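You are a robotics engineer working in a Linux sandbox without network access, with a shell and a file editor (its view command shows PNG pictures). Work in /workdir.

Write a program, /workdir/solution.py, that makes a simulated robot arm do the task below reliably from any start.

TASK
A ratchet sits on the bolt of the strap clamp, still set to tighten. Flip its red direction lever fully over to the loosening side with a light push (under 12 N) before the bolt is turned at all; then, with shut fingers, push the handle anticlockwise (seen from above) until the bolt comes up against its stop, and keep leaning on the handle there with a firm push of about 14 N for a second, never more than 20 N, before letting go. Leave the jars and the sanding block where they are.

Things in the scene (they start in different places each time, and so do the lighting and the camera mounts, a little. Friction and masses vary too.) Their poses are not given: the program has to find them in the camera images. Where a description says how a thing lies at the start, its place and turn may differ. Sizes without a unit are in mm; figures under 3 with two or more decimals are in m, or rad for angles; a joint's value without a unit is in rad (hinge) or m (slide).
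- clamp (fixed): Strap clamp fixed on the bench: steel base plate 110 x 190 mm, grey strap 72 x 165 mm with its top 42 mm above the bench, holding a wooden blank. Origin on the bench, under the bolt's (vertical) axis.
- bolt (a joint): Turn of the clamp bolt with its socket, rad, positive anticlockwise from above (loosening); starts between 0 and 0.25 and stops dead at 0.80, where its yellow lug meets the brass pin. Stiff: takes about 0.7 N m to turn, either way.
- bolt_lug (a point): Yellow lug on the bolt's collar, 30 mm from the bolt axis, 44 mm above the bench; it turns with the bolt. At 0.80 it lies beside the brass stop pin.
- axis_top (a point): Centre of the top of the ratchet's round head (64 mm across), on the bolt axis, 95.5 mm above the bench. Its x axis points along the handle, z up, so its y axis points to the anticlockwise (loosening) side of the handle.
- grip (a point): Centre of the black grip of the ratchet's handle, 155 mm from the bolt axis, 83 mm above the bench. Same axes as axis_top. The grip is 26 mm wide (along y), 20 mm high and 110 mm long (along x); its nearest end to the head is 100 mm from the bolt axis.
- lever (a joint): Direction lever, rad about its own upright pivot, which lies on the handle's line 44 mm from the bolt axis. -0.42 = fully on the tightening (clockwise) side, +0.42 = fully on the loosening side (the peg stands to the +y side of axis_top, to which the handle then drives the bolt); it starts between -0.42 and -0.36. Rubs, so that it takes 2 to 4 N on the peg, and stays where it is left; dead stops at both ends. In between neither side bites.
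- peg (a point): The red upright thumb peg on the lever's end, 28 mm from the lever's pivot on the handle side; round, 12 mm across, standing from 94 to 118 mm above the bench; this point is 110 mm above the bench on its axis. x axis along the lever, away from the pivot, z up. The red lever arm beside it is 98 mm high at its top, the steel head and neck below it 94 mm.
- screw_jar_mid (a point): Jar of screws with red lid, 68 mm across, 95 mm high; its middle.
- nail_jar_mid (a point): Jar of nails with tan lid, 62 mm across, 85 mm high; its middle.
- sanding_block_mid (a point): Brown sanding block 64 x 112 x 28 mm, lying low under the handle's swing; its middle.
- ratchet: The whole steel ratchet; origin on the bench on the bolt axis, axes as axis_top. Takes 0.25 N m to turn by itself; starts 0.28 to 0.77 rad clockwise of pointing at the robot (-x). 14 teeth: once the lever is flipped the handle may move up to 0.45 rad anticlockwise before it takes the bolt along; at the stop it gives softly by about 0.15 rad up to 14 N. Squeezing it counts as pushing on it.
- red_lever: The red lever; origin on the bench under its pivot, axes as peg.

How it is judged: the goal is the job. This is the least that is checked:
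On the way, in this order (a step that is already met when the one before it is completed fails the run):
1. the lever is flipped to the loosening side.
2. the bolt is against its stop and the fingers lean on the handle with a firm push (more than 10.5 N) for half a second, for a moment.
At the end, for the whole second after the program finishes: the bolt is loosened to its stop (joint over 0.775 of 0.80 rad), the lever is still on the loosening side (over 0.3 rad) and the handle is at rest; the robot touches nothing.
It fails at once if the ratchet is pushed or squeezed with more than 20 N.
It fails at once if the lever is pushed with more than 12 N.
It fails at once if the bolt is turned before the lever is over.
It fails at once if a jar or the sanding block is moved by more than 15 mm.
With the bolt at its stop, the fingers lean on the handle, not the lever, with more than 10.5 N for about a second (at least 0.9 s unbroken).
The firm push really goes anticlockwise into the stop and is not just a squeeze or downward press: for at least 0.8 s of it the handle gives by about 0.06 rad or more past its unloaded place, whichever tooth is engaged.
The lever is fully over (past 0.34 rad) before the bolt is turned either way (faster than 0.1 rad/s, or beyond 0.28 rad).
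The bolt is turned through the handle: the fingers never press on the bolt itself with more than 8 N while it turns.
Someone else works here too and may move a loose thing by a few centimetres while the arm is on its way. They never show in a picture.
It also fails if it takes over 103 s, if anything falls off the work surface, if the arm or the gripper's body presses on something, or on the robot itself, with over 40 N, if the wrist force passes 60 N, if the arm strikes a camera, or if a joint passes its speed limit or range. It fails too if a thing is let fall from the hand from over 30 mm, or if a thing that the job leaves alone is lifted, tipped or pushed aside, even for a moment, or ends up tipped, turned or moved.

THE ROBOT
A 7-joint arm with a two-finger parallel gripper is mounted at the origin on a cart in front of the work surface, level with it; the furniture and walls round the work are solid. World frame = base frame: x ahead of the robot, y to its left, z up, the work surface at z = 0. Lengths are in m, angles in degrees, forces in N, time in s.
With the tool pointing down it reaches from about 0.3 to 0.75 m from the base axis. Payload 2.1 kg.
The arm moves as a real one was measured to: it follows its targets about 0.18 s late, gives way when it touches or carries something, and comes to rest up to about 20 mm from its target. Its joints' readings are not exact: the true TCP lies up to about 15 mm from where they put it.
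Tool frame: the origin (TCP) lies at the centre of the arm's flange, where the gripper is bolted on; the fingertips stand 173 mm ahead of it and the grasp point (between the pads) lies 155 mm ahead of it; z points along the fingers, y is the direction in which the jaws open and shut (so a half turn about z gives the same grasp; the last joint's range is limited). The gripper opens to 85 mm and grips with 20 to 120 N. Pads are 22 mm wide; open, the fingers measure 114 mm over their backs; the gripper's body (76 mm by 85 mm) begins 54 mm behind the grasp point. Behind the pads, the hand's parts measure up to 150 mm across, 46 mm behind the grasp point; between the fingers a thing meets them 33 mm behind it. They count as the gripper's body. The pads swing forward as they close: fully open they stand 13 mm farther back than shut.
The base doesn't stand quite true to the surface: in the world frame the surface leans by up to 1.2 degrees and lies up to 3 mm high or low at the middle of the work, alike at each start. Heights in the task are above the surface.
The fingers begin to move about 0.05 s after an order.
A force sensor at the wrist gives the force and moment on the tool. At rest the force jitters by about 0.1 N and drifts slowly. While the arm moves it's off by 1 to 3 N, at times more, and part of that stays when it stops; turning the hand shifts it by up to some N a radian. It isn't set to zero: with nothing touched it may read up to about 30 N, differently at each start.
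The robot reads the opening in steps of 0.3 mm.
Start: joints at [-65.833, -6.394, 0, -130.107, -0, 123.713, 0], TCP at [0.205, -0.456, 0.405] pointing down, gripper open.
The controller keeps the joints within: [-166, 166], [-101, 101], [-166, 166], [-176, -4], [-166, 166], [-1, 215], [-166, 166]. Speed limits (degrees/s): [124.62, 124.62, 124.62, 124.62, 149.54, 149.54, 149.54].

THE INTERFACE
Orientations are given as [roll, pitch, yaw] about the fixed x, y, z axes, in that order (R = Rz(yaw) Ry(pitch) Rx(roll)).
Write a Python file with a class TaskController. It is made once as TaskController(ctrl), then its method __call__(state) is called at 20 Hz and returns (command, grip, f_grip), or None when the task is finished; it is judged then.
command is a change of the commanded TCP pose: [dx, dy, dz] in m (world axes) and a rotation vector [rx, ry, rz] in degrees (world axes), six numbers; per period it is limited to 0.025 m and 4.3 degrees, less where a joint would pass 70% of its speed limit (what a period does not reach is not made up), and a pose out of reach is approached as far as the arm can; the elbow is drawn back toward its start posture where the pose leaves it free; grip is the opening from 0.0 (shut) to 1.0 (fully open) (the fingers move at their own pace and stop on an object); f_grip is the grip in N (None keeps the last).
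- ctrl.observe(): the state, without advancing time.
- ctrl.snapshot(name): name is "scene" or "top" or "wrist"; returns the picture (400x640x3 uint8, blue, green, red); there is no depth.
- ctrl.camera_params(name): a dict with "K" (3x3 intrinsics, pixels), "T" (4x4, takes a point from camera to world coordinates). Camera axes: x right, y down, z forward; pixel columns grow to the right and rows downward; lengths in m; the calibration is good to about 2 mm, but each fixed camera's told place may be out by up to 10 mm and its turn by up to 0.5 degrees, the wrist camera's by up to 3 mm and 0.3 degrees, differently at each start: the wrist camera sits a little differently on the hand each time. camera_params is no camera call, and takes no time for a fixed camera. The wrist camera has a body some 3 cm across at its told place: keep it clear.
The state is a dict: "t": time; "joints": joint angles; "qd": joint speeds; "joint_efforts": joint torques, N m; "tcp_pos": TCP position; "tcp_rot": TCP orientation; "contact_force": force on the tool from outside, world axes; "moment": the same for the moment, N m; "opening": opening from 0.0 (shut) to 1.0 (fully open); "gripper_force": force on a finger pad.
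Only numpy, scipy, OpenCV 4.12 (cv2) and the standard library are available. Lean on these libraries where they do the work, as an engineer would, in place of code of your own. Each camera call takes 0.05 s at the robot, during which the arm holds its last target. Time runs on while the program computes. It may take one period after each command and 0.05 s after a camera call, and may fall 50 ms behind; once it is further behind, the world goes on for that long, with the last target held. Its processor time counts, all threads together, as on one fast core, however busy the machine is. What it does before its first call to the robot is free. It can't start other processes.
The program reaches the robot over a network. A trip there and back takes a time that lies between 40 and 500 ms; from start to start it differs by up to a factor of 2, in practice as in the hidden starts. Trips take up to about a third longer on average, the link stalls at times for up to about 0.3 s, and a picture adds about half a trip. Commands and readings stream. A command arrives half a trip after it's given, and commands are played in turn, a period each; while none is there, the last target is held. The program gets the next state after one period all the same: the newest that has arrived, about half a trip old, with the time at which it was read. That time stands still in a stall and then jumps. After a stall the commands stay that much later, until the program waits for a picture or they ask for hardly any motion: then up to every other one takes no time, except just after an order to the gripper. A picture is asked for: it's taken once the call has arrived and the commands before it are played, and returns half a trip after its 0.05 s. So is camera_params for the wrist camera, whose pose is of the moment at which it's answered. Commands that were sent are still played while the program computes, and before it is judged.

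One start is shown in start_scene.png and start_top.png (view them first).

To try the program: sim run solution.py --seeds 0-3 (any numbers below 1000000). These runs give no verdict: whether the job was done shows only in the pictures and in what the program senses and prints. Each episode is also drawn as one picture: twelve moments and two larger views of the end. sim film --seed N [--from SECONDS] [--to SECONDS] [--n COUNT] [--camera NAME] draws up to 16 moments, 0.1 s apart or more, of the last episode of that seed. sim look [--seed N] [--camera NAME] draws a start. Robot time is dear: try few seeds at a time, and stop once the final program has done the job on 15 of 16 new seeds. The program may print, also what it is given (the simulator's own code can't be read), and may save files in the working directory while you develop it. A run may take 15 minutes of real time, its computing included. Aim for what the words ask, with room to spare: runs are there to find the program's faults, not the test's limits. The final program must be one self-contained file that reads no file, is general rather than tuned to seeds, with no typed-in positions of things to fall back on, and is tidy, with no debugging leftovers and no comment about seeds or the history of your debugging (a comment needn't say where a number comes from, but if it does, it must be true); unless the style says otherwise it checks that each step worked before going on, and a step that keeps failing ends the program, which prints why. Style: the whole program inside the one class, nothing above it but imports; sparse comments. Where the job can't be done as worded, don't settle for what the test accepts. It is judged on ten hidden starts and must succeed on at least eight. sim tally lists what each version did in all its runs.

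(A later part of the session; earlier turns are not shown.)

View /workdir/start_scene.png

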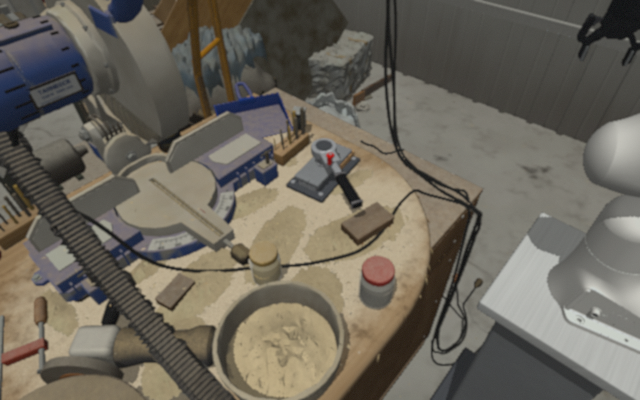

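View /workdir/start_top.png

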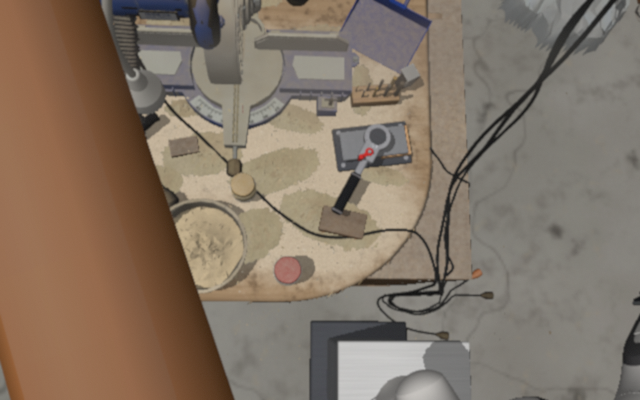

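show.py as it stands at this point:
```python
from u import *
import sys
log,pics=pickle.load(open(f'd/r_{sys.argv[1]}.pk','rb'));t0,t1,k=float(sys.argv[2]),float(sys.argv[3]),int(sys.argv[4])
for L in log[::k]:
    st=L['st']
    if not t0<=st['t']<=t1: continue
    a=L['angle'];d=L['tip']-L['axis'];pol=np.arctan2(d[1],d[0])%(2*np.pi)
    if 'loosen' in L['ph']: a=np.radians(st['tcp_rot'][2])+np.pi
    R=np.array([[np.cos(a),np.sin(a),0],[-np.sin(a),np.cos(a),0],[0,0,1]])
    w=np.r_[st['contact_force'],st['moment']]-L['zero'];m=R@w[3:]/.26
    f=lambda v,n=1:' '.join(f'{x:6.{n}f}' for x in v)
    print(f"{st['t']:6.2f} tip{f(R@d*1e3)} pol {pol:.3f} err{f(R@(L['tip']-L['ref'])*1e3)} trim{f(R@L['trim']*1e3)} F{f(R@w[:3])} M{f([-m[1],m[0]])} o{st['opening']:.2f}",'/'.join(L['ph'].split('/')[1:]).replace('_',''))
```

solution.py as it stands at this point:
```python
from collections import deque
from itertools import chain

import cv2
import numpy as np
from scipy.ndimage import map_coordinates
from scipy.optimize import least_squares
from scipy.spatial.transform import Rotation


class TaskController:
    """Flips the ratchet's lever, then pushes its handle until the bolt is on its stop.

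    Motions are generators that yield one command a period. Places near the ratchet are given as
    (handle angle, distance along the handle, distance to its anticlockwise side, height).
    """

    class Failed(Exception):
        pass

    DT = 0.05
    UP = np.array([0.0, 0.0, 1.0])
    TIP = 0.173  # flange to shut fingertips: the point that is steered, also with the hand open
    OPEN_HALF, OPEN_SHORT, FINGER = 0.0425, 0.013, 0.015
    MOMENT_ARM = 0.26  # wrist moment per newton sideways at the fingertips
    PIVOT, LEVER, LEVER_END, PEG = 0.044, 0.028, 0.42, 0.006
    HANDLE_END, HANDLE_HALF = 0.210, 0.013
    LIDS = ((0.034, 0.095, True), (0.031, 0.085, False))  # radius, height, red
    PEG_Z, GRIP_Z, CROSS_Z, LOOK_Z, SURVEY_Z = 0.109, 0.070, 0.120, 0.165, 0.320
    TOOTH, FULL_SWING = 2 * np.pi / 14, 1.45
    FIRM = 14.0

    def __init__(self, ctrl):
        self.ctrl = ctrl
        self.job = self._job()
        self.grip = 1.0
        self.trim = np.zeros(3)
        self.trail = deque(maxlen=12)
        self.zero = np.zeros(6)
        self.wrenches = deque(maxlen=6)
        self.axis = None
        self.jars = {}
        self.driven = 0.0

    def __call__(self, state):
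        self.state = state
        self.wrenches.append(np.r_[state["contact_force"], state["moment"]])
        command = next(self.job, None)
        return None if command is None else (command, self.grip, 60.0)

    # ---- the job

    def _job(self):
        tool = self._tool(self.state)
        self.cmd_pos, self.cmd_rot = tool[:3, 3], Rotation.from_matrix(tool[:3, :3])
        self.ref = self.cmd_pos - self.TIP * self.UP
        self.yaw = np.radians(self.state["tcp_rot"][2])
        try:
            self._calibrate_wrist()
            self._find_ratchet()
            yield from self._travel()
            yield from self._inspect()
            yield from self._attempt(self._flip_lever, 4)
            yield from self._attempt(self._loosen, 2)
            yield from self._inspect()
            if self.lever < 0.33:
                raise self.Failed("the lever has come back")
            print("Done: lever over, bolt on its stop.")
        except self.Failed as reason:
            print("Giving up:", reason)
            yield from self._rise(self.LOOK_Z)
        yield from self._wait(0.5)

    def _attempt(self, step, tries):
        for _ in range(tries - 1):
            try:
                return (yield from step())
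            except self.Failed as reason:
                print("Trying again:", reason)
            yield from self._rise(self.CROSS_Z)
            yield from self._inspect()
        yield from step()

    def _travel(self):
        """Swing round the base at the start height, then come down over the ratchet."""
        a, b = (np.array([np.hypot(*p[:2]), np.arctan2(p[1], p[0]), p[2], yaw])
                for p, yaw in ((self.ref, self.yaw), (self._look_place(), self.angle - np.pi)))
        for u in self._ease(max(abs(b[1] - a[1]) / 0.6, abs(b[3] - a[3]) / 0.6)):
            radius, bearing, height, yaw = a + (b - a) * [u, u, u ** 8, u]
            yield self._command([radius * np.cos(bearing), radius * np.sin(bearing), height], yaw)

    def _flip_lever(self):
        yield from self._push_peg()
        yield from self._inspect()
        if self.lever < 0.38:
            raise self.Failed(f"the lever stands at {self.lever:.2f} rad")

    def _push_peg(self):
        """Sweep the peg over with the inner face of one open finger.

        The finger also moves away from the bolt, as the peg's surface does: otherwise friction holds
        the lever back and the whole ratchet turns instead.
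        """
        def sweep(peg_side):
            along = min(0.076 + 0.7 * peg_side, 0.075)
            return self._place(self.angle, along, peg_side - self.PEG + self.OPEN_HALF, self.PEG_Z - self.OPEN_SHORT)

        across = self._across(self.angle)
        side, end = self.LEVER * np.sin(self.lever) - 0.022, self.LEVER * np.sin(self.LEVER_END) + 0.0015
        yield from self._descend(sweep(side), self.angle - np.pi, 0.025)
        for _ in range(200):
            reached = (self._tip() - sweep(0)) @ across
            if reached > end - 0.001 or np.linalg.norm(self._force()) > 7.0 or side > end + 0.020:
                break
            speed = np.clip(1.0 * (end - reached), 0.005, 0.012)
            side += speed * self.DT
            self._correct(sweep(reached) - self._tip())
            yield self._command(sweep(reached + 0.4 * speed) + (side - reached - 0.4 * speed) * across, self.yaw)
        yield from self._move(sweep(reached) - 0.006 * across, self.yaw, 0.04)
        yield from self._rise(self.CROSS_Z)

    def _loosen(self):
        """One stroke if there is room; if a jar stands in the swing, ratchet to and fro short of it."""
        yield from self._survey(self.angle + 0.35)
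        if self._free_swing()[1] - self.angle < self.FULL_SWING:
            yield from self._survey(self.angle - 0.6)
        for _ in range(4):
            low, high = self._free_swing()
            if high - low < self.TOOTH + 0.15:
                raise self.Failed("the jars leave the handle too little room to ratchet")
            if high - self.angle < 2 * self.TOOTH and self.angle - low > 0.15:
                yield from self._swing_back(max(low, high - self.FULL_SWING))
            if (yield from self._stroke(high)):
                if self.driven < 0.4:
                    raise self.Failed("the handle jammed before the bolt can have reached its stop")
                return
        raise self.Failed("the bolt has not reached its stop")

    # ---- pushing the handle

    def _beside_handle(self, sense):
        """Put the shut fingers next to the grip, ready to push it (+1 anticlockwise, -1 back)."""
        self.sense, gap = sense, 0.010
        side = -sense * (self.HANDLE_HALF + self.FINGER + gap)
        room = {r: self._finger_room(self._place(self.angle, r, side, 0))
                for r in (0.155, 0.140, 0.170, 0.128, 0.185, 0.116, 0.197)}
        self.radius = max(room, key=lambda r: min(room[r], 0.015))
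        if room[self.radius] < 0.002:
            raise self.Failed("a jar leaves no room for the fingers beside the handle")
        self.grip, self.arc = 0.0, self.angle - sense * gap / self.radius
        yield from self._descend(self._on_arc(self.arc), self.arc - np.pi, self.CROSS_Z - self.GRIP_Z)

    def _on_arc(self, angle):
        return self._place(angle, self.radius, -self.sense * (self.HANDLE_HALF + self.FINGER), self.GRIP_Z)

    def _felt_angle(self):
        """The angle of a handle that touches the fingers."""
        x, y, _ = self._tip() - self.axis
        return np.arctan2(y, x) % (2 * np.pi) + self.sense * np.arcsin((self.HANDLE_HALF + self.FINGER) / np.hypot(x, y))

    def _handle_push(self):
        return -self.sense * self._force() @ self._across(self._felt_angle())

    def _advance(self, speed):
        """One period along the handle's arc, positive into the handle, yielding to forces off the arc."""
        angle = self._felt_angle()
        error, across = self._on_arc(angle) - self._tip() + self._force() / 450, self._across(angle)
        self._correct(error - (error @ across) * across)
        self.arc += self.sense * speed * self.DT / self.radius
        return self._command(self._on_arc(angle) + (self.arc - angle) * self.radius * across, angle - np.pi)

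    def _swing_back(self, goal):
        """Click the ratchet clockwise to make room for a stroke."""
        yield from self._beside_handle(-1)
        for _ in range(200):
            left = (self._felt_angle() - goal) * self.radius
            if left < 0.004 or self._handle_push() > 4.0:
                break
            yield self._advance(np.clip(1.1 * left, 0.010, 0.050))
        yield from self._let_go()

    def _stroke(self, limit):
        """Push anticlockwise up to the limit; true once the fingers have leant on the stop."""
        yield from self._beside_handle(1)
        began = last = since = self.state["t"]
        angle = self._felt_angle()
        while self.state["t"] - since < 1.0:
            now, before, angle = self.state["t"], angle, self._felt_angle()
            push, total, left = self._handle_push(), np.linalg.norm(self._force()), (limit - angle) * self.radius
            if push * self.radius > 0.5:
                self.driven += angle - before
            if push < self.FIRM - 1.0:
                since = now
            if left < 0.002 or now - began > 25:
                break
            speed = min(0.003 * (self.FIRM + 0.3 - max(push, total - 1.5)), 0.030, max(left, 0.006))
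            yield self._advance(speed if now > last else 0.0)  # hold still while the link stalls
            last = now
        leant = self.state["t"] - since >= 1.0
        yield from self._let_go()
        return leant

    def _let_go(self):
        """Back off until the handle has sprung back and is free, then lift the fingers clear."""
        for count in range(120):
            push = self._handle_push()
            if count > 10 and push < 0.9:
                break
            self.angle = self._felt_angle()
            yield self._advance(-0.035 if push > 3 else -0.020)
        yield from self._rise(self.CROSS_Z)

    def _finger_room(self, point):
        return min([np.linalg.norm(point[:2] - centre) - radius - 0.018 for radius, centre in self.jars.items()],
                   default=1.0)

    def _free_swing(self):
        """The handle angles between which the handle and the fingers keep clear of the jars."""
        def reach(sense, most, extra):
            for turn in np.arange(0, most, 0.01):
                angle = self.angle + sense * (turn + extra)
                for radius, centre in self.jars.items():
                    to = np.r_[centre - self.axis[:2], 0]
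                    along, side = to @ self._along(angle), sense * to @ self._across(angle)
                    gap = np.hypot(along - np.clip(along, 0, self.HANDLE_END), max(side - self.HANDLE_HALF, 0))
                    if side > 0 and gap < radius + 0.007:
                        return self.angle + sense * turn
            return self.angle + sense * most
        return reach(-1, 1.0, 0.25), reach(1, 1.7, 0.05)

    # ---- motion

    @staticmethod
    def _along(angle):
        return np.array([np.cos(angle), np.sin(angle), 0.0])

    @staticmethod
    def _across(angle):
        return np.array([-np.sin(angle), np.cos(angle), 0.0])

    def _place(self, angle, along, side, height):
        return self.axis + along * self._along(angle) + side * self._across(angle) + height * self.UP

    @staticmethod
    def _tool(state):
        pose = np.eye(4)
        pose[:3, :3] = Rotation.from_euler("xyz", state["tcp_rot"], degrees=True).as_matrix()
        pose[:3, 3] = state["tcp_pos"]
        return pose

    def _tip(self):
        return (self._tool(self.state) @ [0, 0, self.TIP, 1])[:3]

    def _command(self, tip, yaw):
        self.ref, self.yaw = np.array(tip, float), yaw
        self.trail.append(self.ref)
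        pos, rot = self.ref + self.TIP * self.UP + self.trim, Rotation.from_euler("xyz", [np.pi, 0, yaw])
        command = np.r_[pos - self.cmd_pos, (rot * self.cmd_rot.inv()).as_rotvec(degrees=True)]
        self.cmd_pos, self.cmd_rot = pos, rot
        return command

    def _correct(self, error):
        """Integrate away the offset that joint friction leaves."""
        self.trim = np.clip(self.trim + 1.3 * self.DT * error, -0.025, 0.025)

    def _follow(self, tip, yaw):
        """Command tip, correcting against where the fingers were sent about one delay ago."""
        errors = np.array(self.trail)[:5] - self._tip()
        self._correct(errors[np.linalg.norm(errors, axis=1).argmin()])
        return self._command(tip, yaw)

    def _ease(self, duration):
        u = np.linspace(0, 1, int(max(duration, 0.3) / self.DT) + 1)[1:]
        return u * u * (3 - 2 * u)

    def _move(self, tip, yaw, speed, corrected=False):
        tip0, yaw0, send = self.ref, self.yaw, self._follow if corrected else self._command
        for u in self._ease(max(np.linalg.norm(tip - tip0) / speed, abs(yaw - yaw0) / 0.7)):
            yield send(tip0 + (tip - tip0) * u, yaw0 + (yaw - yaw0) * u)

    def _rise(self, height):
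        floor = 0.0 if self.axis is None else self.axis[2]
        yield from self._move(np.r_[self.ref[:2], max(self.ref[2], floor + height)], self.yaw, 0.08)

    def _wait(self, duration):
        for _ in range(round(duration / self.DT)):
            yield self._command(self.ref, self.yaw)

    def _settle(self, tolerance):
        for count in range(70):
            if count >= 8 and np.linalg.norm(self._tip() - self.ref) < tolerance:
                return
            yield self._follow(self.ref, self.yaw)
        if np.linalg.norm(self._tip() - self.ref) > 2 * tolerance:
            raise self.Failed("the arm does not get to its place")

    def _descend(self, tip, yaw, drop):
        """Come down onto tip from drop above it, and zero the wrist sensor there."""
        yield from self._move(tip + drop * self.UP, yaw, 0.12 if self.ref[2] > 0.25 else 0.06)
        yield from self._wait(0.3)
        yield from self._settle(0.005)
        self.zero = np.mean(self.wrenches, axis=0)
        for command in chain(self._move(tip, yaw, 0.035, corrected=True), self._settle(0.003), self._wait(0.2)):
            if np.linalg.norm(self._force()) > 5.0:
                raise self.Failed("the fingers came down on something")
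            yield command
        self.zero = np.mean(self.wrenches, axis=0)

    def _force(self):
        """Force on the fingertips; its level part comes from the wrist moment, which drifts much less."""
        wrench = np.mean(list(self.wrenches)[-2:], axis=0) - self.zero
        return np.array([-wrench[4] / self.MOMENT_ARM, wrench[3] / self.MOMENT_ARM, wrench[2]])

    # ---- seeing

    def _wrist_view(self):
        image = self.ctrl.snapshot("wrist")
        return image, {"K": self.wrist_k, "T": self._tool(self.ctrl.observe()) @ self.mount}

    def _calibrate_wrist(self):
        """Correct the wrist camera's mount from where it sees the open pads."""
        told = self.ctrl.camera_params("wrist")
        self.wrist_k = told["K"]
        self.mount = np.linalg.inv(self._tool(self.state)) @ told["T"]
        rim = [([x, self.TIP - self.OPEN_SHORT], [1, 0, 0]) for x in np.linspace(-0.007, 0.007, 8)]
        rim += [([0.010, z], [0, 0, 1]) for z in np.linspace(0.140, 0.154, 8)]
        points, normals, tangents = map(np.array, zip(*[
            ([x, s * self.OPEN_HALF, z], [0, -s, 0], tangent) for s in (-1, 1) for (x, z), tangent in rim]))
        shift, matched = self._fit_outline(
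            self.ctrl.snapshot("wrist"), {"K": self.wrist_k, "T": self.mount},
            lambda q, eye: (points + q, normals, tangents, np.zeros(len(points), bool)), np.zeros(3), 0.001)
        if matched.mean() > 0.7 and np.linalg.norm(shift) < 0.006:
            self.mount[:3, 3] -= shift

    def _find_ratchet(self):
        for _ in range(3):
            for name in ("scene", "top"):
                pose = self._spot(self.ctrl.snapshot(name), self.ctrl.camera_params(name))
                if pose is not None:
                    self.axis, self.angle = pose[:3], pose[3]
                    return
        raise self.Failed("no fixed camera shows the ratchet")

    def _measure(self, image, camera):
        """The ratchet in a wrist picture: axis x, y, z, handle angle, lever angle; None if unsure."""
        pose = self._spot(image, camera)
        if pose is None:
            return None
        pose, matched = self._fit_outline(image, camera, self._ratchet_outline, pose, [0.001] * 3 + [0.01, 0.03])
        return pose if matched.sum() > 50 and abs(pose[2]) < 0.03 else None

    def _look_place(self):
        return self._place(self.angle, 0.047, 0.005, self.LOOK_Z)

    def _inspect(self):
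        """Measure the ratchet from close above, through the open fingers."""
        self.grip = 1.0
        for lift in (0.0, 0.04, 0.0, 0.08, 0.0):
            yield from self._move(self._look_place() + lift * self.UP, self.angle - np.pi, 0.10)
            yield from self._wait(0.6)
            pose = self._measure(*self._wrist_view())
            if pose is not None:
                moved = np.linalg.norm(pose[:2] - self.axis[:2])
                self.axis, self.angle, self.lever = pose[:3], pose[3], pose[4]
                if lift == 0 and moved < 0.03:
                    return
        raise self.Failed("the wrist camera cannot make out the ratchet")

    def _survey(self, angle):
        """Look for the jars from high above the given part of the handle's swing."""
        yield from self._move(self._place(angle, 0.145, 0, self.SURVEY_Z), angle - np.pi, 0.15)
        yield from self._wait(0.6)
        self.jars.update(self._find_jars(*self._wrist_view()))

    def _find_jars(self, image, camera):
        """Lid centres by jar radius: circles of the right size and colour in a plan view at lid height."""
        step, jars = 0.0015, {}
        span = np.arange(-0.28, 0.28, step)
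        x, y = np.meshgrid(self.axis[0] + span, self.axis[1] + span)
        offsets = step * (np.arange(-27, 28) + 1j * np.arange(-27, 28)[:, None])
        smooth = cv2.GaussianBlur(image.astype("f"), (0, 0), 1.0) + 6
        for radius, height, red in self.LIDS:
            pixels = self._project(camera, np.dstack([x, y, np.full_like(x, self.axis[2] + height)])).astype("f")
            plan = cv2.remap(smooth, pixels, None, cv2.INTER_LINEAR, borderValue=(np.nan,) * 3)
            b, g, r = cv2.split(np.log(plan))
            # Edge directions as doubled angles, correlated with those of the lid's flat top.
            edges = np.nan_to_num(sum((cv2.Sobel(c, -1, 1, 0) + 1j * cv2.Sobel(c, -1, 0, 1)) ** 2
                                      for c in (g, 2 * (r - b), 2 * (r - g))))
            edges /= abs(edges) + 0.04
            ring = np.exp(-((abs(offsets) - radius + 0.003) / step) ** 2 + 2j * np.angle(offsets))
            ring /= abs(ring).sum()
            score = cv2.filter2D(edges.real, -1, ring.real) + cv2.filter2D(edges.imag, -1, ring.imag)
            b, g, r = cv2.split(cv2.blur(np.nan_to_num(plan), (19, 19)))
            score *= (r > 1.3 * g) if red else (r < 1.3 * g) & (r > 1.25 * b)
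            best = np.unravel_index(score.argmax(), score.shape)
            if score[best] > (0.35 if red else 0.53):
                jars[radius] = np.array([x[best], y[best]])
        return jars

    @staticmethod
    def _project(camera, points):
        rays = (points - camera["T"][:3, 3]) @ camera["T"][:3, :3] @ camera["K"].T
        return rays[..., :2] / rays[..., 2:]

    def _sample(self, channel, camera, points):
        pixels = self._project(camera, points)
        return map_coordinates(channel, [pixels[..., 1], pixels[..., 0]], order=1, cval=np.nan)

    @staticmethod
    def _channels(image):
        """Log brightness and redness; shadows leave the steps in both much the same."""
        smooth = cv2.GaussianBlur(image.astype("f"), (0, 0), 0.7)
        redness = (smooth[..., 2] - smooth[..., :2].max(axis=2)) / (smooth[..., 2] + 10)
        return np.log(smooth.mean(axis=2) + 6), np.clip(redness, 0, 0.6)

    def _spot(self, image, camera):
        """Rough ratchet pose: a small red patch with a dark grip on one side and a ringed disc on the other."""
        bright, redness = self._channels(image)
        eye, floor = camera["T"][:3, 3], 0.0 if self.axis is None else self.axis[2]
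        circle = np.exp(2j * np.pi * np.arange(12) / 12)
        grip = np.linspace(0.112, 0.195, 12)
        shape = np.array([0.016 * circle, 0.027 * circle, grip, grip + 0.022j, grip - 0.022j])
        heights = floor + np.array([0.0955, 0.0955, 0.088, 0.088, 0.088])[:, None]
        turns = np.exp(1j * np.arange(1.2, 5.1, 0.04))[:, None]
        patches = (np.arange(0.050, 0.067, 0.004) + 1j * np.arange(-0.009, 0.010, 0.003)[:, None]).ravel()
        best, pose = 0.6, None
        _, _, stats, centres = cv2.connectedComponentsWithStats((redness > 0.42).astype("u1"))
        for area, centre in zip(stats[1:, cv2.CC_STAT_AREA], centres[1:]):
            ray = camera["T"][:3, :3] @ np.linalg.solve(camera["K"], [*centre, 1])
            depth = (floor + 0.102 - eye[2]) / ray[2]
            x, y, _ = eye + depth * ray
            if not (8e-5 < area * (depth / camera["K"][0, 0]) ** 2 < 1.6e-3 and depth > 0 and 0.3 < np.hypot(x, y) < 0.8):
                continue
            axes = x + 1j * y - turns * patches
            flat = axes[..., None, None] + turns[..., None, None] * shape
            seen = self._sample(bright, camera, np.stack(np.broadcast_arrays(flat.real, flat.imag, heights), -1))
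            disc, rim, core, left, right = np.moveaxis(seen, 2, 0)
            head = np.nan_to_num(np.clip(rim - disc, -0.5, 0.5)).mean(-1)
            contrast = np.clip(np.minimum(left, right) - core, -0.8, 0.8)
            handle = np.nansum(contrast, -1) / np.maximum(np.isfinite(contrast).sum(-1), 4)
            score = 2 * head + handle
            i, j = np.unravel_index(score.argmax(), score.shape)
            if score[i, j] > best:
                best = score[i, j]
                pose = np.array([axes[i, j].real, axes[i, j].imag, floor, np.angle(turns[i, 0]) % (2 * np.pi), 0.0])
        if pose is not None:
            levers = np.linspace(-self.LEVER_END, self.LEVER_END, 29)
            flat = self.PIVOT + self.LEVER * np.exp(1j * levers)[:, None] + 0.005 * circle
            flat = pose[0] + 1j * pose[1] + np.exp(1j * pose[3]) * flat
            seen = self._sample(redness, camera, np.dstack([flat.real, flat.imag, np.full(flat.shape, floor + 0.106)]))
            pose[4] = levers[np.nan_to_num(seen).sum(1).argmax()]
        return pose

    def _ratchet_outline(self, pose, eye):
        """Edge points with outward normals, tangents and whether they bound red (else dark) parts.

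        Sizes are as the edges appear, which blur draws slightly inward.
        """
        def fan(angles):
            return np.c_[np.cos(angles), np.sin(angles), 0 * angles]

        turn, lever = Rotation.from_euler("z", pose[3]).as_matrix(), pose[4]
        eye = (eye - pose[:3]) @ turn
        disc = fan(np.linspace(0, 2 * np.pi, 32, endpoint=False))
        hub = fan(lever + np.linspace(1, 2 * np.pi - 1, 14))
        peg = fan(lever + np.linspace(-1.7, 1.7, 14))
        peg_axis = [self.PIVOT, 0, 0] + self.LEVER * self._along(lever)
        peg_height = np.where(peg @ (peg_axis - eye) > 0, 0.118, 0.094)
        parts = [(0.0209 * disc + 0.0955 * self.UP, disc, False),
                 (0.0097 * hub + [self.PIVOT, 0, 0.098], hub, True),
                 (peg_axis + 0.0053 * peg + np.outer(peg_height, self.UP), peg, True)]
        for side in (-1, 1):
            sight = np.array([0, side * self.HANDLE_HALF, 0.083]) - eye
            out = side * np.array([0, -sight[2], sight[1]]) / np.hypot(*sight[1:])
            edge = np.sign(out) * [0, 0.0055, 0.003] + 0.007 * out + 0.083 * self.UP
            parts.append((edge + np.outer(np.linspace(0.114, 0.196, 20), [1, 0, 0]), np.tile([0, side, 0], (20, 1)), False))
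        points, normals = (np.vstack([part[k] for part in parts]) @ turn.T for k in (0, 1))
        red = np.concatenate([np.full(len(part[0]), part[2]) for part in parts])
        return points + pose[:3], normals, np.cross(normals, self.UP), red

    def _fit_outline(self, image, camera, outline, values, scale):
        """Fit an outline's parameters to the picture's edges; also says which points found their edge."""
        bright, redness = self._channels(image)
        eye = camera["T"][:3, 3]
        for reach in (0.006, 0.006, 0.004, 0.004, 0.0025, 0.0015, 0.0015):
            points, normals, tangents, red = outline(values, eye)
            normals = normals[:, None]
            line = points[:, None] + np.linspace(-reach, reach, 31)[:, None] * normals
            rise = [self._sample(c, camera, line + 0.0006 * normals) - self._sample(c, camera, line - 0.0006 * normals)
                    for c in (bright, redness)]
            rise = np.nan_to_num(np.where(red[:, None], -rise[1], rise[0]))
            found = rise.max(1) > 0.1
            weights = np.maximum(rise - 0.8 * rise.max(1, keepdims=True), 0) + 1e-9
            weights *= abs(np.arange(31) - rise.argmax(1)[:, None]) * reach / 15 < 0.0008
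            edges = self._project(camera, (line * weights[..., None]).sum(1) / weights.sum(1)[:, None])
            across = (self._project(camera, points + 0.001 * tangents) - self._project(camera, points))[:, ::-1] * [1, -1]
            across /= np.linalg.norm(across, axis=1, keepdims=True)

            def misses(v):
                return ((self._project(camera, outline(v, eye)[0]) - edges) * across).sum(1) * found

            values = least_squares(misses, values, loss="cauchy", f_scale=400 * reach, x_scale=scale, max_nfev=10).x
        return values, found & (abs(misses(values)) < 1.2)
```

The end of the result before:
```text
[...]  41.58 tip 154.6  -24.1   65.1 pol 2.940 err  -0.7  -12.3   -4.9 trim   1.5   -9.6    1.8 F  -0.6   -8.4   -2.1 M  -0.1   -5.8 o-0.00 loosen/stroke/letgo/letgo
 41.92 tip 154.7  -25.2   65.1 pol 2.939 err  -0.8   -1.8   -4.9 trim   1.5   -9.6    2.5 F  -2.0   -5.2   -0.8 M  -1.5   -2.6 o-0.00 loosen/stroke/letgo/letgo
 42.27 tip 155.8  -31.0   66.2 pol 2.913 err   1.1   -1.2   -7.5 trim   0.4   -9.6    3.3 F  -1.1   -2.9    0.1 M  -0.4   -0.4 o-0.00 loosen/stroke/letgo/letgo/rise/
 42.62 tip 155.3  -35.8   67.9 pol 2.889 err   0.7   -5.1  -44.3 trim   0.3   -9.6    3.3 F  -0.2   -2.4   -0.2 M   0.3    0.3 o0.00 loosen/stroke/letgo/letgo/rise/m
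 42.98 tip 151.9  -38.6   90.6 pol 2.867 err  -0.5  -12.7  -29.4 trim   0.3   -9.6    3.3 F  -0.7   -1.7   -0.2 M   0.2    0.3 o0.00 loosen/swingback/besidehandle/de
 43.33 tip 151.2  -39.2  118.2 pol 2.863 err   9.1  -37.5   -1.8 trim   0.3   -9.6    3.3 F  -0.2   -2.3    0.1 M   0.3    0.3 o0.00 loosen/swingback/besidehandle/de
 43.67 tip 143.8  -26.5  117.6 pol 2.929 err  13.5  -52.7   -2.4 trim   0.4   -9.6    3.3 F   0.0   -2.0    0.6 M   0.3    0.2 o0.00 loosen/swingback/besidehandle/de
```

```bash
cd /workdir; sim film --seed 1 --from 28.4 --to 31 --n 2 --camera scene; sim film --seed 1 --from 28.4 --to 31 --n 2 --camera wrist
```

```text
picture: /workdir/pics/part_0_1.png
picture: /workdir/pics/part_1_1.png
```

View /workdir/pics/part_0_1.png

View /workdir/pics/part_1_1.png

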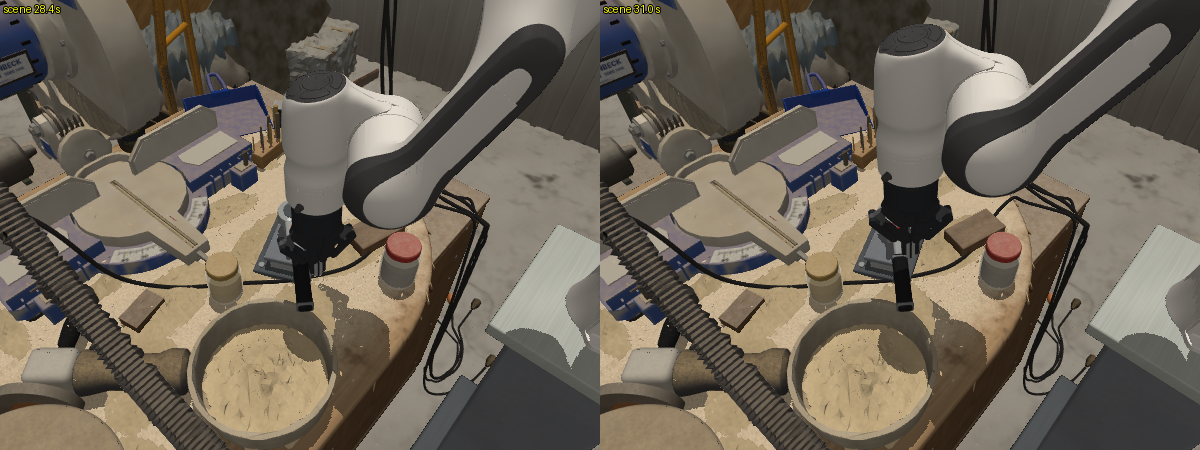

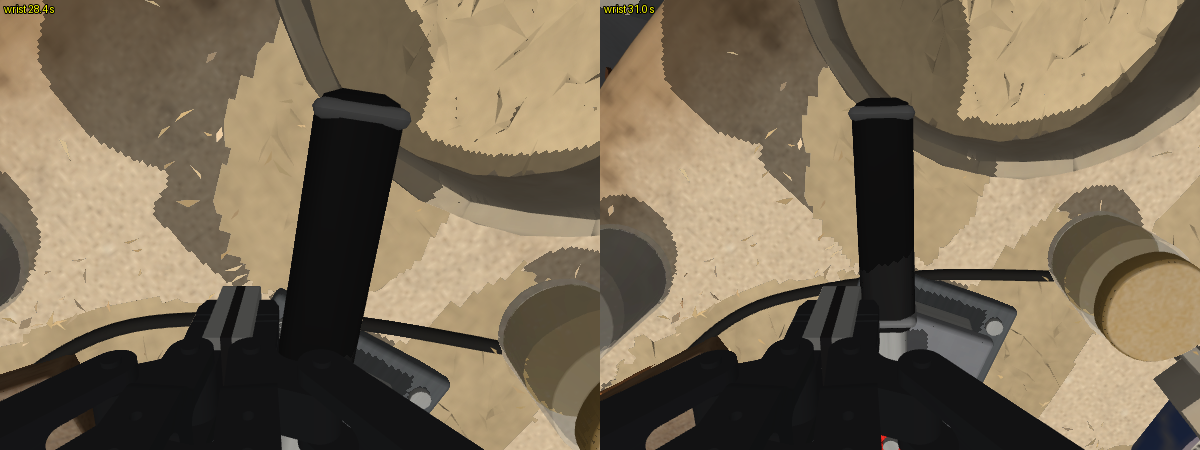

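```bash
cd /workdir; cat > edit3.py <<'E'
s=open('solution.py').read()
def rep(a,b):
    global s
    assert s.count(a)==1,(a,s.count(a)); s=s.replace(a,b)
rep('''            if high - self.angle < 2 * self.TOOTH and self.angle - low > 0.15:
                yield from self._swing_back(max(low, high - self.FULL_SWING))
''','''            if high - self.angle < self.TOOTH + 0.1:
                yield from self._swing_back(max(low, high - self.TOOTH - 0.2))
''')
rep("np.clip(1.1 * left, 0.010, 0.050)","np.clip(1.1 * left, 0.010, 0.035)")
rep("self._handle_push() > 4.0","self._handle_push() > 3.5")
rep("along = min(0.076 + 0.7 * peg_side, 0.075)","along = min(0.076 + 0.7 * peg_side, 0.075, 0.076 - 0.6 * peg_side)")
rep('''The finger also moves away from the bolt, as the peg's surface does: otherwise friction holds
        the lever back and the whole ratchet turns instead.''','''The finger follows the peg's arc, out from the bolt and back in: otherwise friction holds
        the lever back and the whole ratchet turns instead.''')
rep("0.070, 0.120,","0.070, 0.116,")
rep("self._survey(self.angle - 0.6)","self._survey(self.angle - 0.4)")
open('solution.py','w').write(s)
E
python3 edit3.py; cat solution.py wrap.py > dev.py; sim run dev.py --seeds 23,35,44,14
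```

```text
seed 23: ran (77.29 s, 0.73 s of it while the program computed)
  peaks (forces smoothed over 0.04 s; joint_speed as a share of its limit): {'wrist_N': 14.81, 'joint_speed': 0.45}
  printed:
    tag 0.0946
    4.3 measure [ 0.5203  0.2317  0.0081  2.6131 -0.4068]
    17.2 measure [0.5202 0.2324 0.0073 2.6612 0.4345]
    19.4 jars [(0.175, 0.43, 0.034), (0.204, -1.19, 0.031)]
      swing [1.9712 2.7412] at 2.661
    21.4 jars [(0.175, 0.42, 0.034), (0.204, -1.17, 0.031)]
      swing [1.9812 2.7212] at 2.661
    29.6 let go: push 2.3 felt 2.105 driven 0.00 r 0.116
       free at 2.078
    40.7 let go: push 6.2 felt 2.709 driven 0.53 r 0.155
       free at 2.709
      swing [1.9893 2.7193] at 2.709
    Trying again: a jar leaves no room for the fingers beside the handle
    44.6 measure [0.5202 0.2328 0.0082 2.6869 0.4394]
    47.1 jars [(0.175, 0.41, 0.034), (0.204, -1.21, 0.031)]
      swing [1.9669 2.7369] at 2.687
    49.1 jars [(0.175, 0.39, 0.034), (0.204, -1.2, 0.031)]
      swing [1.9869 2.7169] at 2.687
    58.5 let go: push 2.2 felt 2.103 driven 0.53 r 0.116
       free at 2.075
    70.3 let go: push 13.6 felt 2.512 driven 0.79 r 0.155
       free at 2.388
    74.7 measure [0.5202 0.2329 0.0081 2.3623 0.4413]
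    Done: lever over, bolt on its stop.
seed 35: ran (92.86 s, 0.47 s of it while the program computed)
  peaks (forces smoothed over 0.04 s; joint_speed as a share of its limit): {'wrist_N': 14.65, 'joint_speed': 0.49}
  printed:
    tag 0.0899
    4.4 measure [ 0.5535  0.2763  0.0084  3.181  -0.3958]
    17.6 measure [0.5535 0.2775 0.0086 3.245  0.4346]
    20.1 jars [(0.212, 0.3, 0.034)]
      swing [2.245 3.245] at 3.245
    22.1 jars [(0.211, 0.28, 0.034), (0.218, -1.63, 0.031)]
      swing [2.245 3.245] at 3.245
    31.0 let go: push 2.3 felt 2.627 driven 0.00 r 0.128
       free at 2.612
    42.0 let go: push 6.4 felt 3.233 driven 0.43 r 0.155
       free at 3.225
      swing [2.2248 3.2248] at 3.225
    52.2 let go: push 3.5 felt 2.609 driven 0.43 r 0.128
       free at 2.611
    64.3 let go: push 9.4 felt 3.213 driven 0.88 r 0.155
       free at 3.152
      swing [2.152 3.222] at 3.152
    75.1 let go: push 3.5 felt 2.611 driven 0.88 r 0.140
       free at 2.613
    85.7 let go: push 13.6 felt 2.826 driven 1.02 r 0.155
       free at 2.703
    90.1 measure [0.5528 0.2784 0.0095 2.6938 0.4372]
    Done: lever over, bolt on its stop.
seed 44: ran (90.33 s, 0.47 s of it while the program computed)
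  peaks (forces smoothed over 0.04 s; joint_speed as a share of its limit): {'wrist_N': 14.55, 'joint_speed': 0.48}
  printed:
    tag 0.1101
    4.3 measure [ 0.5555  0.2234  0.008   2.8583 -0.4044]
    15.3 measure [0.5554 0.2243 0.0082 2.8962 0.4386]
    17.6 jars [(0.22, 0.38, 0.034), (0.202, -1.34, 0.031)]
      swing [2.0662 2.9862] at 2.896
    19.6 jars [(0.22, 0.37, 0.034), (0.2, -1.34, 0.031)]
      swing [2.0662 2.9662] at 2.896
    28.7 let go: push 2.0 felt 2.343 driven 0.00 r 0.140
       free at 2.314
    39.6 let go: push 6.3 felt 2.955 driven 0.21 r 0.155
       free at 2.949
      swing [2.0685 2.9685] at 2.949
    49.9 let go: push 1.8 felt 2.344 driven 0.21 r 0.140
       free at 2.311
    60.9 let go: push 6.3 felt 2.957 driven 0.68 r 0.155
       free at 2.952
      swing [2.0618 2.9718] at 2.952
    71.3 let go: push 1.8 felt 2.347 driven 0.68 r 0.140
       free at 2.320
    83.2 let go: push 13.7 felt 2.748 driven 0.94 r 0.155
       free at 2.623
    87.6 measure [0.555  0.2248 0.0083 2.6071 0.4426]
    Done: lever over, bolt on its stop.
seed 14: ran (38.73 s, 0.4 s of it while the program computed)
  peaks (forces smoothed over 0.04 s; joint_speed as a share of its limit): {'wrist_N': 14.6, 'joint_speed': 0.27}
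  printed:
    tag 0.1053
    4.2 measure [ 0.5601  0.2187  0.0077  3.0633 -0.371 ]
    14.9 measure [0.5601 0.2196 0.0081 3.099  0.4279]
    17.1 jars [(0.248, -0.28, 0.034), (0.193, -1.45, 0.031)]
      swing [3.099 4.799] at 3.099
      swing [3.099 4.799] at 3.099
    31.7 let go: push 13.7 felt 3.938 driven 0.80 r 0.155
       free at 3.808
    36.1 measure [0.5601 0.2186 0.0083 3.7878 0.4222]
    Done: lever over, bolt on its stop.
seed 14 drawn, picture: /workdir/pics/film_13_14.png
seed 23 drawn, picture: /workdir/pics/film_13_23.png
seed 35 drawn, picture: /workdir/pics/film_13_35.png
seed 44 drawn, picture: /workdir/pics/film_13_44.png
4 run
```

```bash
cd /workdir; python3 show.py 0.0899 4 17 5 | cut -c1-165; python3 show.py 0.1053 9 14 4 | cut -c1-165
```

```text
  4.10 tip  53.6    5.5  162.2 pol 3.263 err   6.6    0.5   -2.8 trim   0.0    0.0    0.0 F   1.4   -0.9   -1.0 M   0.1    0.2 o1.00 wait
  4.35 tip  52.2    7.9  160.7 pol 3.310 err   5.2    2.9   -4.3 trim   0.0    0.0    0.0 F   2.4   -0.6   -0.5 M   0.2    0.2 o1.00 wait
  5.05 tip  57.5   19.3  150.7 pol 3.505 err   4.2    8.1    7.5 trim   0.0    0.0    0.0 F   1.9   -0.5   -0.6 M   0.2    0.0 o1.00 fliplever/pushpeg/descend/move
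  5.30 tip  57.0   19.1  150.5 pol 3.505 err   3.9   14.5   26.8 trim   0.0    0.0    0.0 F   1.9   -0.7   -0.6 M   0.2    0.1 o1.00 fliplever/pushpeg/descend/move
  5.54 tip  56.5   11.8  140.1 pol 3.386 err   3.5    8.1   19.1 trim   0.0    0.0    0.0 F   2.2   -0.0   -0.7 M   0.2    0.1 o1.00 fliplever/pushpeg/descend/wait
  5.80 tip  57.4    5.1  120.4 pol 3.270 err   4.3    1.4   -0.6 trim  -0.6   -0.2    0.1 F   2.0   -1.0   -1.2 M   0.2    0.1 o1.00 fliplever/pushpeg/descend/settle
  6.04 tip  56.9    5.9  117.4 pol 3.284 err   3.8    2.2   -3.6 trim  -1.9   -0.7    1.1 F   1.8   -0.7   -0.5 M   0.1    0.1 o1.00 fliplever/pushpeg/descend/settle
  6.29 tip  56.3    6.7  116.7 pol 3.299 err   3.2    3.0   -4.3 trim  -3.0   -1.6    2.4 F   1.9   -0.7   -0.8 M   0.2    0.1 o1.00 fliplever/pushpeg/descend/settle
  6.54 tip  55.1    7.0  117.0 pol 3.308 err   2.0    3.3   -4.0 trim  -3.9   -2.7    3.8 F   1.7   -0.7   -0.7 M   0.2    0.0 o1.00 fliplever/pushpeg/descend/settle
  6.80 tip  53.2    6.0  118.4 pol 3.293 err   0.2    2.3    2.3 trim  -4.1   -3.6    4.9 F   0.3   -0.6   -0.3 M   0.1   -0.1 o1.00 fliplever/pushpeg/descend
  7.04 tip  52.1    4.7  119.4 pol 3.271 err  -0.9    1.0   16.1 trim  -4.0   -4.1    5.5 F   0.3   -0.1    0.1 M   0.1   -0.1 o1.00 fliplever/pushpeg/descend
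  7.30 tip  52.6    4.5  117.6 pol 3.267 err  -0.4    0.8   21.6 trim  -3.7   -4.3    5.6 F   0.3   -0.0   -0.3 M   0.1    0.0 o1.00 fliplever/pushpeg/descend
  7.55 tip  51.9    3.5  106.8 pol 3.249 err  -1.1   -0.2   10.8 trim  -3.5   -4.4    5.4 F  -0.4   -0.1   -0.1 M   0.0   -0.1 o1.00 fliplever/pushpeg/descend
  7.80 tip  51.9    3.2   99.4 pol 3.243 err  -1.1   -0.5    3.4 trim  -3.1   -4.3    5.2 F  -0.2    0.0    0.0 M   0.0   -0.1 o1.00 fliplever/pushpeg/descend
  8.05 tip  52.0    2.8   99.1 pol 3.235 err  -1.0   -0.9    3.1 trim  -2.7   -4.1    4.2 F   0.0   -0.0   -0.2 M   0.0   -0.1 o1.00 fliplever/pushpeg/descend
  8.30 tip  52.0    2.7   99.0 pol 3.233 err  -1.0   -1.0    3.0 trim  -2.4   -3.7    3.2 F   0.4   -0.2   -0.4 M   0.1   -0.2 o1.00 fliplever/pushpeg/descend
  8.55 tip  51.9    2.8   98.9 pol 3.234 err  -1.2   -1.0    2.9 trim  -2.0   -3.4    2.3 F   0.2   -0.1   -0.3 M   0.1   -0.1 o1.00 fliplever/pushpeg/descend
  8.79 tip  51.8    2.8   98.8 pol 3.235 err  -1.3   -0.9    2.8 trim  -1.6   -3.1    1.4 F   0.1   -0.2    0.0 M   0.0   -0.1 o1.00 fliplever/pushpeg/descend
  9.05 tip  51.6    2.8   98.3 pol 3.236 err  -1.4   -0.9    2.3 trim  -1.4   -3.0    0.8 F   0.1    0.0    0.3 M   0.0   -0.1 o1.00 fliplever/pushpeg/descend
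  9.30 tip  51.6    2.9   97.4 pol 3.236 err  -4.2   -2.7    1.4 trim  -1.2   -3.0    0.5 F  -0.4   -0.1    0.1 M  -0.1   -0.0 o1.00 fliplever/pushpeg
  9.55 tip  51.9    2.9   96.7 pol 3.237 err  -4.0   -5.6    0.7 trim  -1.0   -3.0    0.2 F  -0.1   -0.1    0.5 M  -0.1   -0.0 o1.00 fliplever/pushpeg
  9.79 tip  53.4    4.3   94.4 pol 3.262 err  -3.4   -7.2   -1.6 trim  -1.0   -3.0    0.4 F  -0.4   -0.1   -0.4 M   0.1    0.0 o1.00 fliplever/pushpeg
 10.04 tip  53.0    7.4   93.1 pol 3.321 err  -6.0   -7.1   -2.9 trim  -0.5   -3.0    1.2 F  -0.5   -0.1   -0.2 M  -0.0    0.0 o1.00 fliplever/pushpeg
 10.29 tip  53.2    9.9   91.7 pol 3.365 err  -7.5   -7.6   -4.3 trim   0.8   -3.0    2.4 F   0.1    0.3   -0.2 M  -0.0   -0.0 o1.00 fliplever/pushpeg
 10.55 tip  54.9   12.2   90.3 pol 3.399 err  -7.5   -8.3   -5.7 trim   2.1   -3.0    4.2 F   0.2   -0.2   -0.4 M  -0.0   -0.1 o1.00 fliplever/pushpeg
 10.78 tip  57.3   14.9   91.6 pol 3.435 err  -6.9   -8.6   -4.4 trim   3.4   -3.0    5.8 F  -0.0    0.1   -0.2 M   0.0   -0.0 o1.00 fliplever/pushpeg
 11.05 tip  60.5   18.2   93.9 pol 3.473 err  -6.0   -8.3   -2.1 trim   4.3   -3.0    6.8 F  -0.6    0.2   -0.2 M  -0.1    0.0 o1.00 fliplever/pushpeg
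 11.28 tip  63.6   21.0   95.4 pol 3.500 err  -4.9   -8.5   -0.6 trim   5.0   -3.0    7.1 F  -0.3   -0.4   -0.4 M  -0.0   -0.0 o1.00 fliplever/pushpeg
 11.55 tip  67.0   24.3   96.3 pol 3.529 err  -3.8   -8.2    0.3 trim   5.3   -3.0    7.1 F  -0.7   -0.7   -1.3 M  -0.8   -1.0 o1.00 fliplever/pushpeg
 11.80 tip  68.1   24.8   96.6 pol 3.530 err  -3.1  -10.7    0.6 trim   5.3   -3.0    7.0 F  -1.2   -1.1   -0.7 M  -1.0   -1.2 o1.00 fliplever/pushpeg
 12.05 tip  69.3   26.7   96.6 pol 3.549 err  -3.2  -11.8    0.6 trim   5.2   -3.0    6.8 F  -1.5   -1.8   -1.0 M  -1.0   -1.7 o1.00 fliplever/pushpeg
 12.29 tip  70.4   29.1   96.5 pol 3.573 err  -3.8  -12.4    0.5 trim   5.2   -3.0    6.6 F  -1.0   -2.0   -0.7 M  -0.9   -1.8 o1.00 fliplever/pushpeg
 12.55 tip  71.5   32.0   96.4 pol 3.601 err  -3.5  -12.5    0.4 trim   5.5   -3.0    6.4 F  -1.4   -1.9   -0.4 M  -1.2   -1.7 o1.00 fliplever/pushpeg
 12.80 tip  72.4   34.9   96.4 pol 3.631 err  -1.7  -12.6    0.4 trim   6.2   -3.0    6.3 F  -1.9   -2.2   -0.4 M  -1.7   -1.8 o1.00 fliplever/pushpeg
 13.05 tip  73.0   37.5   96.4 pol 3.656 err   0.5  -12.9    0.4 trim   6.9   -3.0    6.2 F  -1.6   -2.0   -0.8 M  -1.6   -1.9 o1.00 fliplever/pushpeg
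 13.30 tip  73.1   39.9   96.3 pol 3.681 err   1.4  -13.2    0.3 trim   7.4   -3.0    6.1 F  -1.5   -1.9   -0.8 M  -1.2   -2.1 o1.00 fliplever/pushpeg
 13.55 tip  73.0   42.1   96.3 pol 3.704 err   2.1  -13.1    0.3 trim   7.4   -3.0    6.0 F  -1.5   -2.3   -1.0 M  -1.2   -2.3 o1.00 fliplever/pushpeg
 13.80 tip  72.8   44.0   96.2 pol 3.724 err   2.6  -12.8    0.2 trim   7.1   -3.0    5.9 F  -1.3   -2.4   -0.7 M  -1.1   -2.4 o1.00 fliplever/pushpeg
 14.05 tip  72.6   45.2   96.2 pol 3.738 err   3.1  -12.7    0.2 trim   6.6   -3.0    5.9 F  -1.2   -2.8   -0.8 M  -0.8   -2.9 o1.00 fliplever/pushpeg
 14.29 tip  72.5   45.4   96.2 pol 3.741 err   3.1  -13.8    0.2 trim   6.0   -3.0    5.8 F  -1.0   -3.2   -1.3 M  -0.7   -3.1 o1.00 fliplever/pushpeg
 14.47 tip  72.4   45.9   96.1 pol 3.746 err   3.2  -14.6    0.1 trim   5.3   -3.0    5.7 F  -0.4   -3.2   -0.9 M  -0.3   -3.1 o1.00 fliplever/pushpeg
 14.79 tip  72.1   46.6   96.1 pol 3.754 err   3.4  -15.2    0.1 trim   4.6   -3.0    5.7 F  -0.4   -3.1   -0.5 M   0.1   -3.2 o1.00 fliplever/pushpeg
 15.05 tip  72.1   46.7   96.1 pol 3.756 err   3.4  -16.3    0.1 trim   3.9   -3.0    5.7 F   0.0   -3.3   -0.5 M   0.3   -3.4 o1.00 fliplever/pushpeg
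 15.30 tip  71.9   47.3   96.0 pol 3.763 err   3.6  -16.9    0.0 trim   3.2   -3.0    5.6 F   0.8   -3.7    0.1 M   1.1   -3.5 o1.00 fliplever/pushpeg
 15.55 tip  71.7   48.3   96.0 pol 3.774 err   4.0  -17.2   -0.0 trim   2.3   -3.0    5.6 F   1.3   -3.4    0.8 M   1.7   -3.5 o1.00 fliplever/pushpeg
 15.80 tip  71.5   49.6   96.0 pol 3.787 err   3.3   -6.0   -0.0 trim   2.3   -3.0    5.6 F   1.8   -3.5    0.7 M   2.3   -3.4 o1.00 fliplever/pushpeg/move
 16.05 tip  71.2   50.8   95.9 pol 3.801 err   2.4    7.7   -0.1 trim   2.3   -3.0    5.6 F   2.7   -3.2    0.9 M   2.9   -3.3 o1.00 fliplever/pushpeg/move
 16.30 tip  71.1   50.9   95.9 pol 3.802 err   2.4    8.4  -18.0 trim   2.3   -3.0    5.6 F   1.9   -2.3    0.6 M   1.9   -2.2 o1.00 fliplever/pushpeg/rise/move
 16.54 tip  71.7   49.5   95.9 pol 3.785 err   7.9   15.4  -31.2 trim   2.3   -3.0    5.6 F  -0.1   -0.1   -0.2 M  -0.0    0.2 o1.00 fliplever/inspect/move
 16.80 tip  71.2   43.8   98.7 pol 3.732 err  19.3   30.3  -55.3 trim   2.3   -3.0    5.6 F  -0.3    0.4   -0.3 M   0.1    0.1 o1.00 fliplever/inspect/move
  9.13 tip  63.5   20.9   95.3 pol 3.382 err  -5.0   -7.4   -0.7 trim   4.3   -2.2    6.8 F  -0.3   -0.3   -0.2 M  -0.0    0.0 o1.00 fliplever/pushpeg
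  9.33 tip  66.0   23.4   95.9 pol 3.404 err  -4.2   -7.4   -0.1 trim   4.6   -2.2    6.9 F   0.0   -0.0    0.2 M  -0.0   -0.0 o1.00 fliplever/pushpeg
  9.53 tip  68.1   25.6   96.3 pol 3.423 err  -3.7   -7.6    0.3 trim   4.8   -2.2    6.8 F  -0.9   -1.5   -0.8 M  -0.7   -1.1 o1.00 fliplever/pushpeg
  9.72 tip  68.6   25.7   96.4 pol 3.422 err  -3.2   -9.8    0.4 trim   4.7   -2.2    6.7 F  -1.1   -1.7   -0.6 M  -1.1   -1.4 o1.00 fliplever/pushpeg
  9.93 tip  69.5   27.1   96.4 pol 3.435 err  -3.2  -10.9    0.4 trim   4.7   -2.2    6.6 F  -1.0   -1.9   -0.6 M  -1.0   -1.7 o1.00 fliplever/pushpeg
 10.13 tip  70.5   29.2   96.3 pol 3.456 err  -3.7  -11.1    0.3 trim   4.7   -2.2    6.5 F  -1.0   -1.9   -0.3 M  -0.8   -1.8 o1.00 fliplever/pushpeg
 10.33 tip  71.4   31.4   96.3 pol 3.477 err  -3.6  -11.4    0.3 trim   4.9   -2.2    6.5 F  -1.3   -1.9   -0.6 M  -0.9   -1.8 o1.00 fliplever/pushpeg
 10.53 tip  72.3   33.9   96.2 pol 3.502 err  -2.4  -11.2    0.2 trim   5.3   -2.2    6.4 F  -1.5   -2.0   -0.3 M  -1.2   -1.7 o1.00 fliplever/pushpeg
 10.73 tip  72.9   36.5   96.2 pol 3.527 err  -0.3  -11.1    0.2 trim   5.9   -2.2    6.4 F  -1.7   -2.1   -1.1 M  -1.4   -1.8 o1.00 fliplever/pushpeg
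 10.93 tip  73.1   38.6   96.1 pol 3.549 err   1.0  -11.2    0.1 trim   6.4   -2.2    6.3 F  -1.3   -2.7   -0.4 M  -1.1   -2.0 o1.00 fliplever/pushpeg
 11.13 tip  73.2   40.7   96.0 pol 3.571 err   1.8  -11.1    0.0 trim   6.6   -2.2    6.3 F  -0.7   -2.6   -0.1 M  -0.7   -2.1 o1.00 fliplever/pushpeg
 11.32 tip  73.1   42.5   96.0 pol 3.590 err   2.4  -10.7    0.0 trim   6.5   -2.2    6.3 F  -0.5   -2.4   -0.1 M  -0.6   -2.2 o1.00 fliplever/pushpeg
 11.53 tip  73.0   44.3   96.0 pol 3.609 err   2.9  -10.1   -0.0 trim   6.2   -2.2    6.3 F  -0.3   -2.3   -0.2 M  -0.4   -2.3 o1.00 fliplever/pushpeg
 11.72 tip  72.7   45.6   95.9 pol 3.623 err   3.4   -9.8   -0.1 trim   5.6   -2.2    6.3 F  -0.3   -2.4   -0.3 M  -0.1   -2.3 o1.00 fliplever/pushpeg
 11.93 tip  72.6   46.0   95.9 pol 3.628 err   3.5  -10.4   -0.1 trim   5.0   -2.2    6.3 F  -0.2   -3.2   -0.8 M  -0.0   -2.9 o1.00 fliplever/pushpeg
 12.13 tip  72.4   46.5   95.9 pol 3.634 err   3.6  -10.9   -0.1 trim   4.4   -2.2    6.4 F   0.7   -3.0   -0.8 M   0.7   -2.9 o1.00 fliplever/pushpeg
 12.32 tip  72.2   47.2   95.9 pol 3.642 err   3.8  -11.2   -0.1 trim   3.8   -2.2    6.4 F   1.1   -3.1   -0.1 M   1.2   -2.9 o1.00 fliplever/pushpeg
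 12.53 tip  72.1   47.4   95.9 pol 3.645 err   3.9  -12.0   -0.1 trim   3.1   -2.2    6.4 F   1.2   -3.5   -0.3 M   1.4   -3.3 o1.00 fliplever/pushpeg
 12.72 tip  72.0   47.8   95.8 pol 3.650 err   4.0  -12.6   -0.2 trim   2.4   -2.2    6.5 F   1.8   -3.8    0.2 M   2.1   -3.4 o1.00 fliplever/pushpeg
 12.93 tip  71.8   48.4   95.8 pol 3.657 err   4.0  -12.1   -0.2 trim   1.8   -2.2    6.5 F   3.0   -3.6    1.0 M   2.9   -3.3 o1.00 fliplever/pushpeg/move
 13.13 tip  71.5   49.1   95.7 pol 3.665 err   3.1   -1.1   -0.3 trim   1.8   -2.2    6.5 F   2.9   -3.6    0.8 M   3.0   -3.3 o1.00 fliplever/pushpeg/move
 13.33 tip  71.3   49.7   95.7 pol 3.672 err   2.4    7.2   -0.3 trim   1.8   -2.2    6.5 F   2.5   -2.7    0.3 M   2.5   -2.5 o1.00 fliplever/pushpeg/move
 13.53 tip  71.6   49.0   95.7 pol 3.663 err   2.8    6.5  -18.2 trim   1.8   -2.2    6.5 F  -0.0    0.1    0.2 M  -0.1    0.2 o1.00 fliplever/pushpeg/rise/move
 13.73 tip  72.7   45.2   96.2 pol 3.619 err   6.8    7.8  -26.4 trim   1.8   -2.2    6.5 F   0.3    0.3   -0.4 M   0.2    0.1 o1.00 fliplever/inspect/move
 13.93 tip  68.9   42.1  105.9 pol 3.612 err  12.2   20.6  -37.4 trim   1.8   -2.2    6.5 F  -0.3   -0.2    0.2 M   0.0    0.1 o1.00 fliplever/inspect/move
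```

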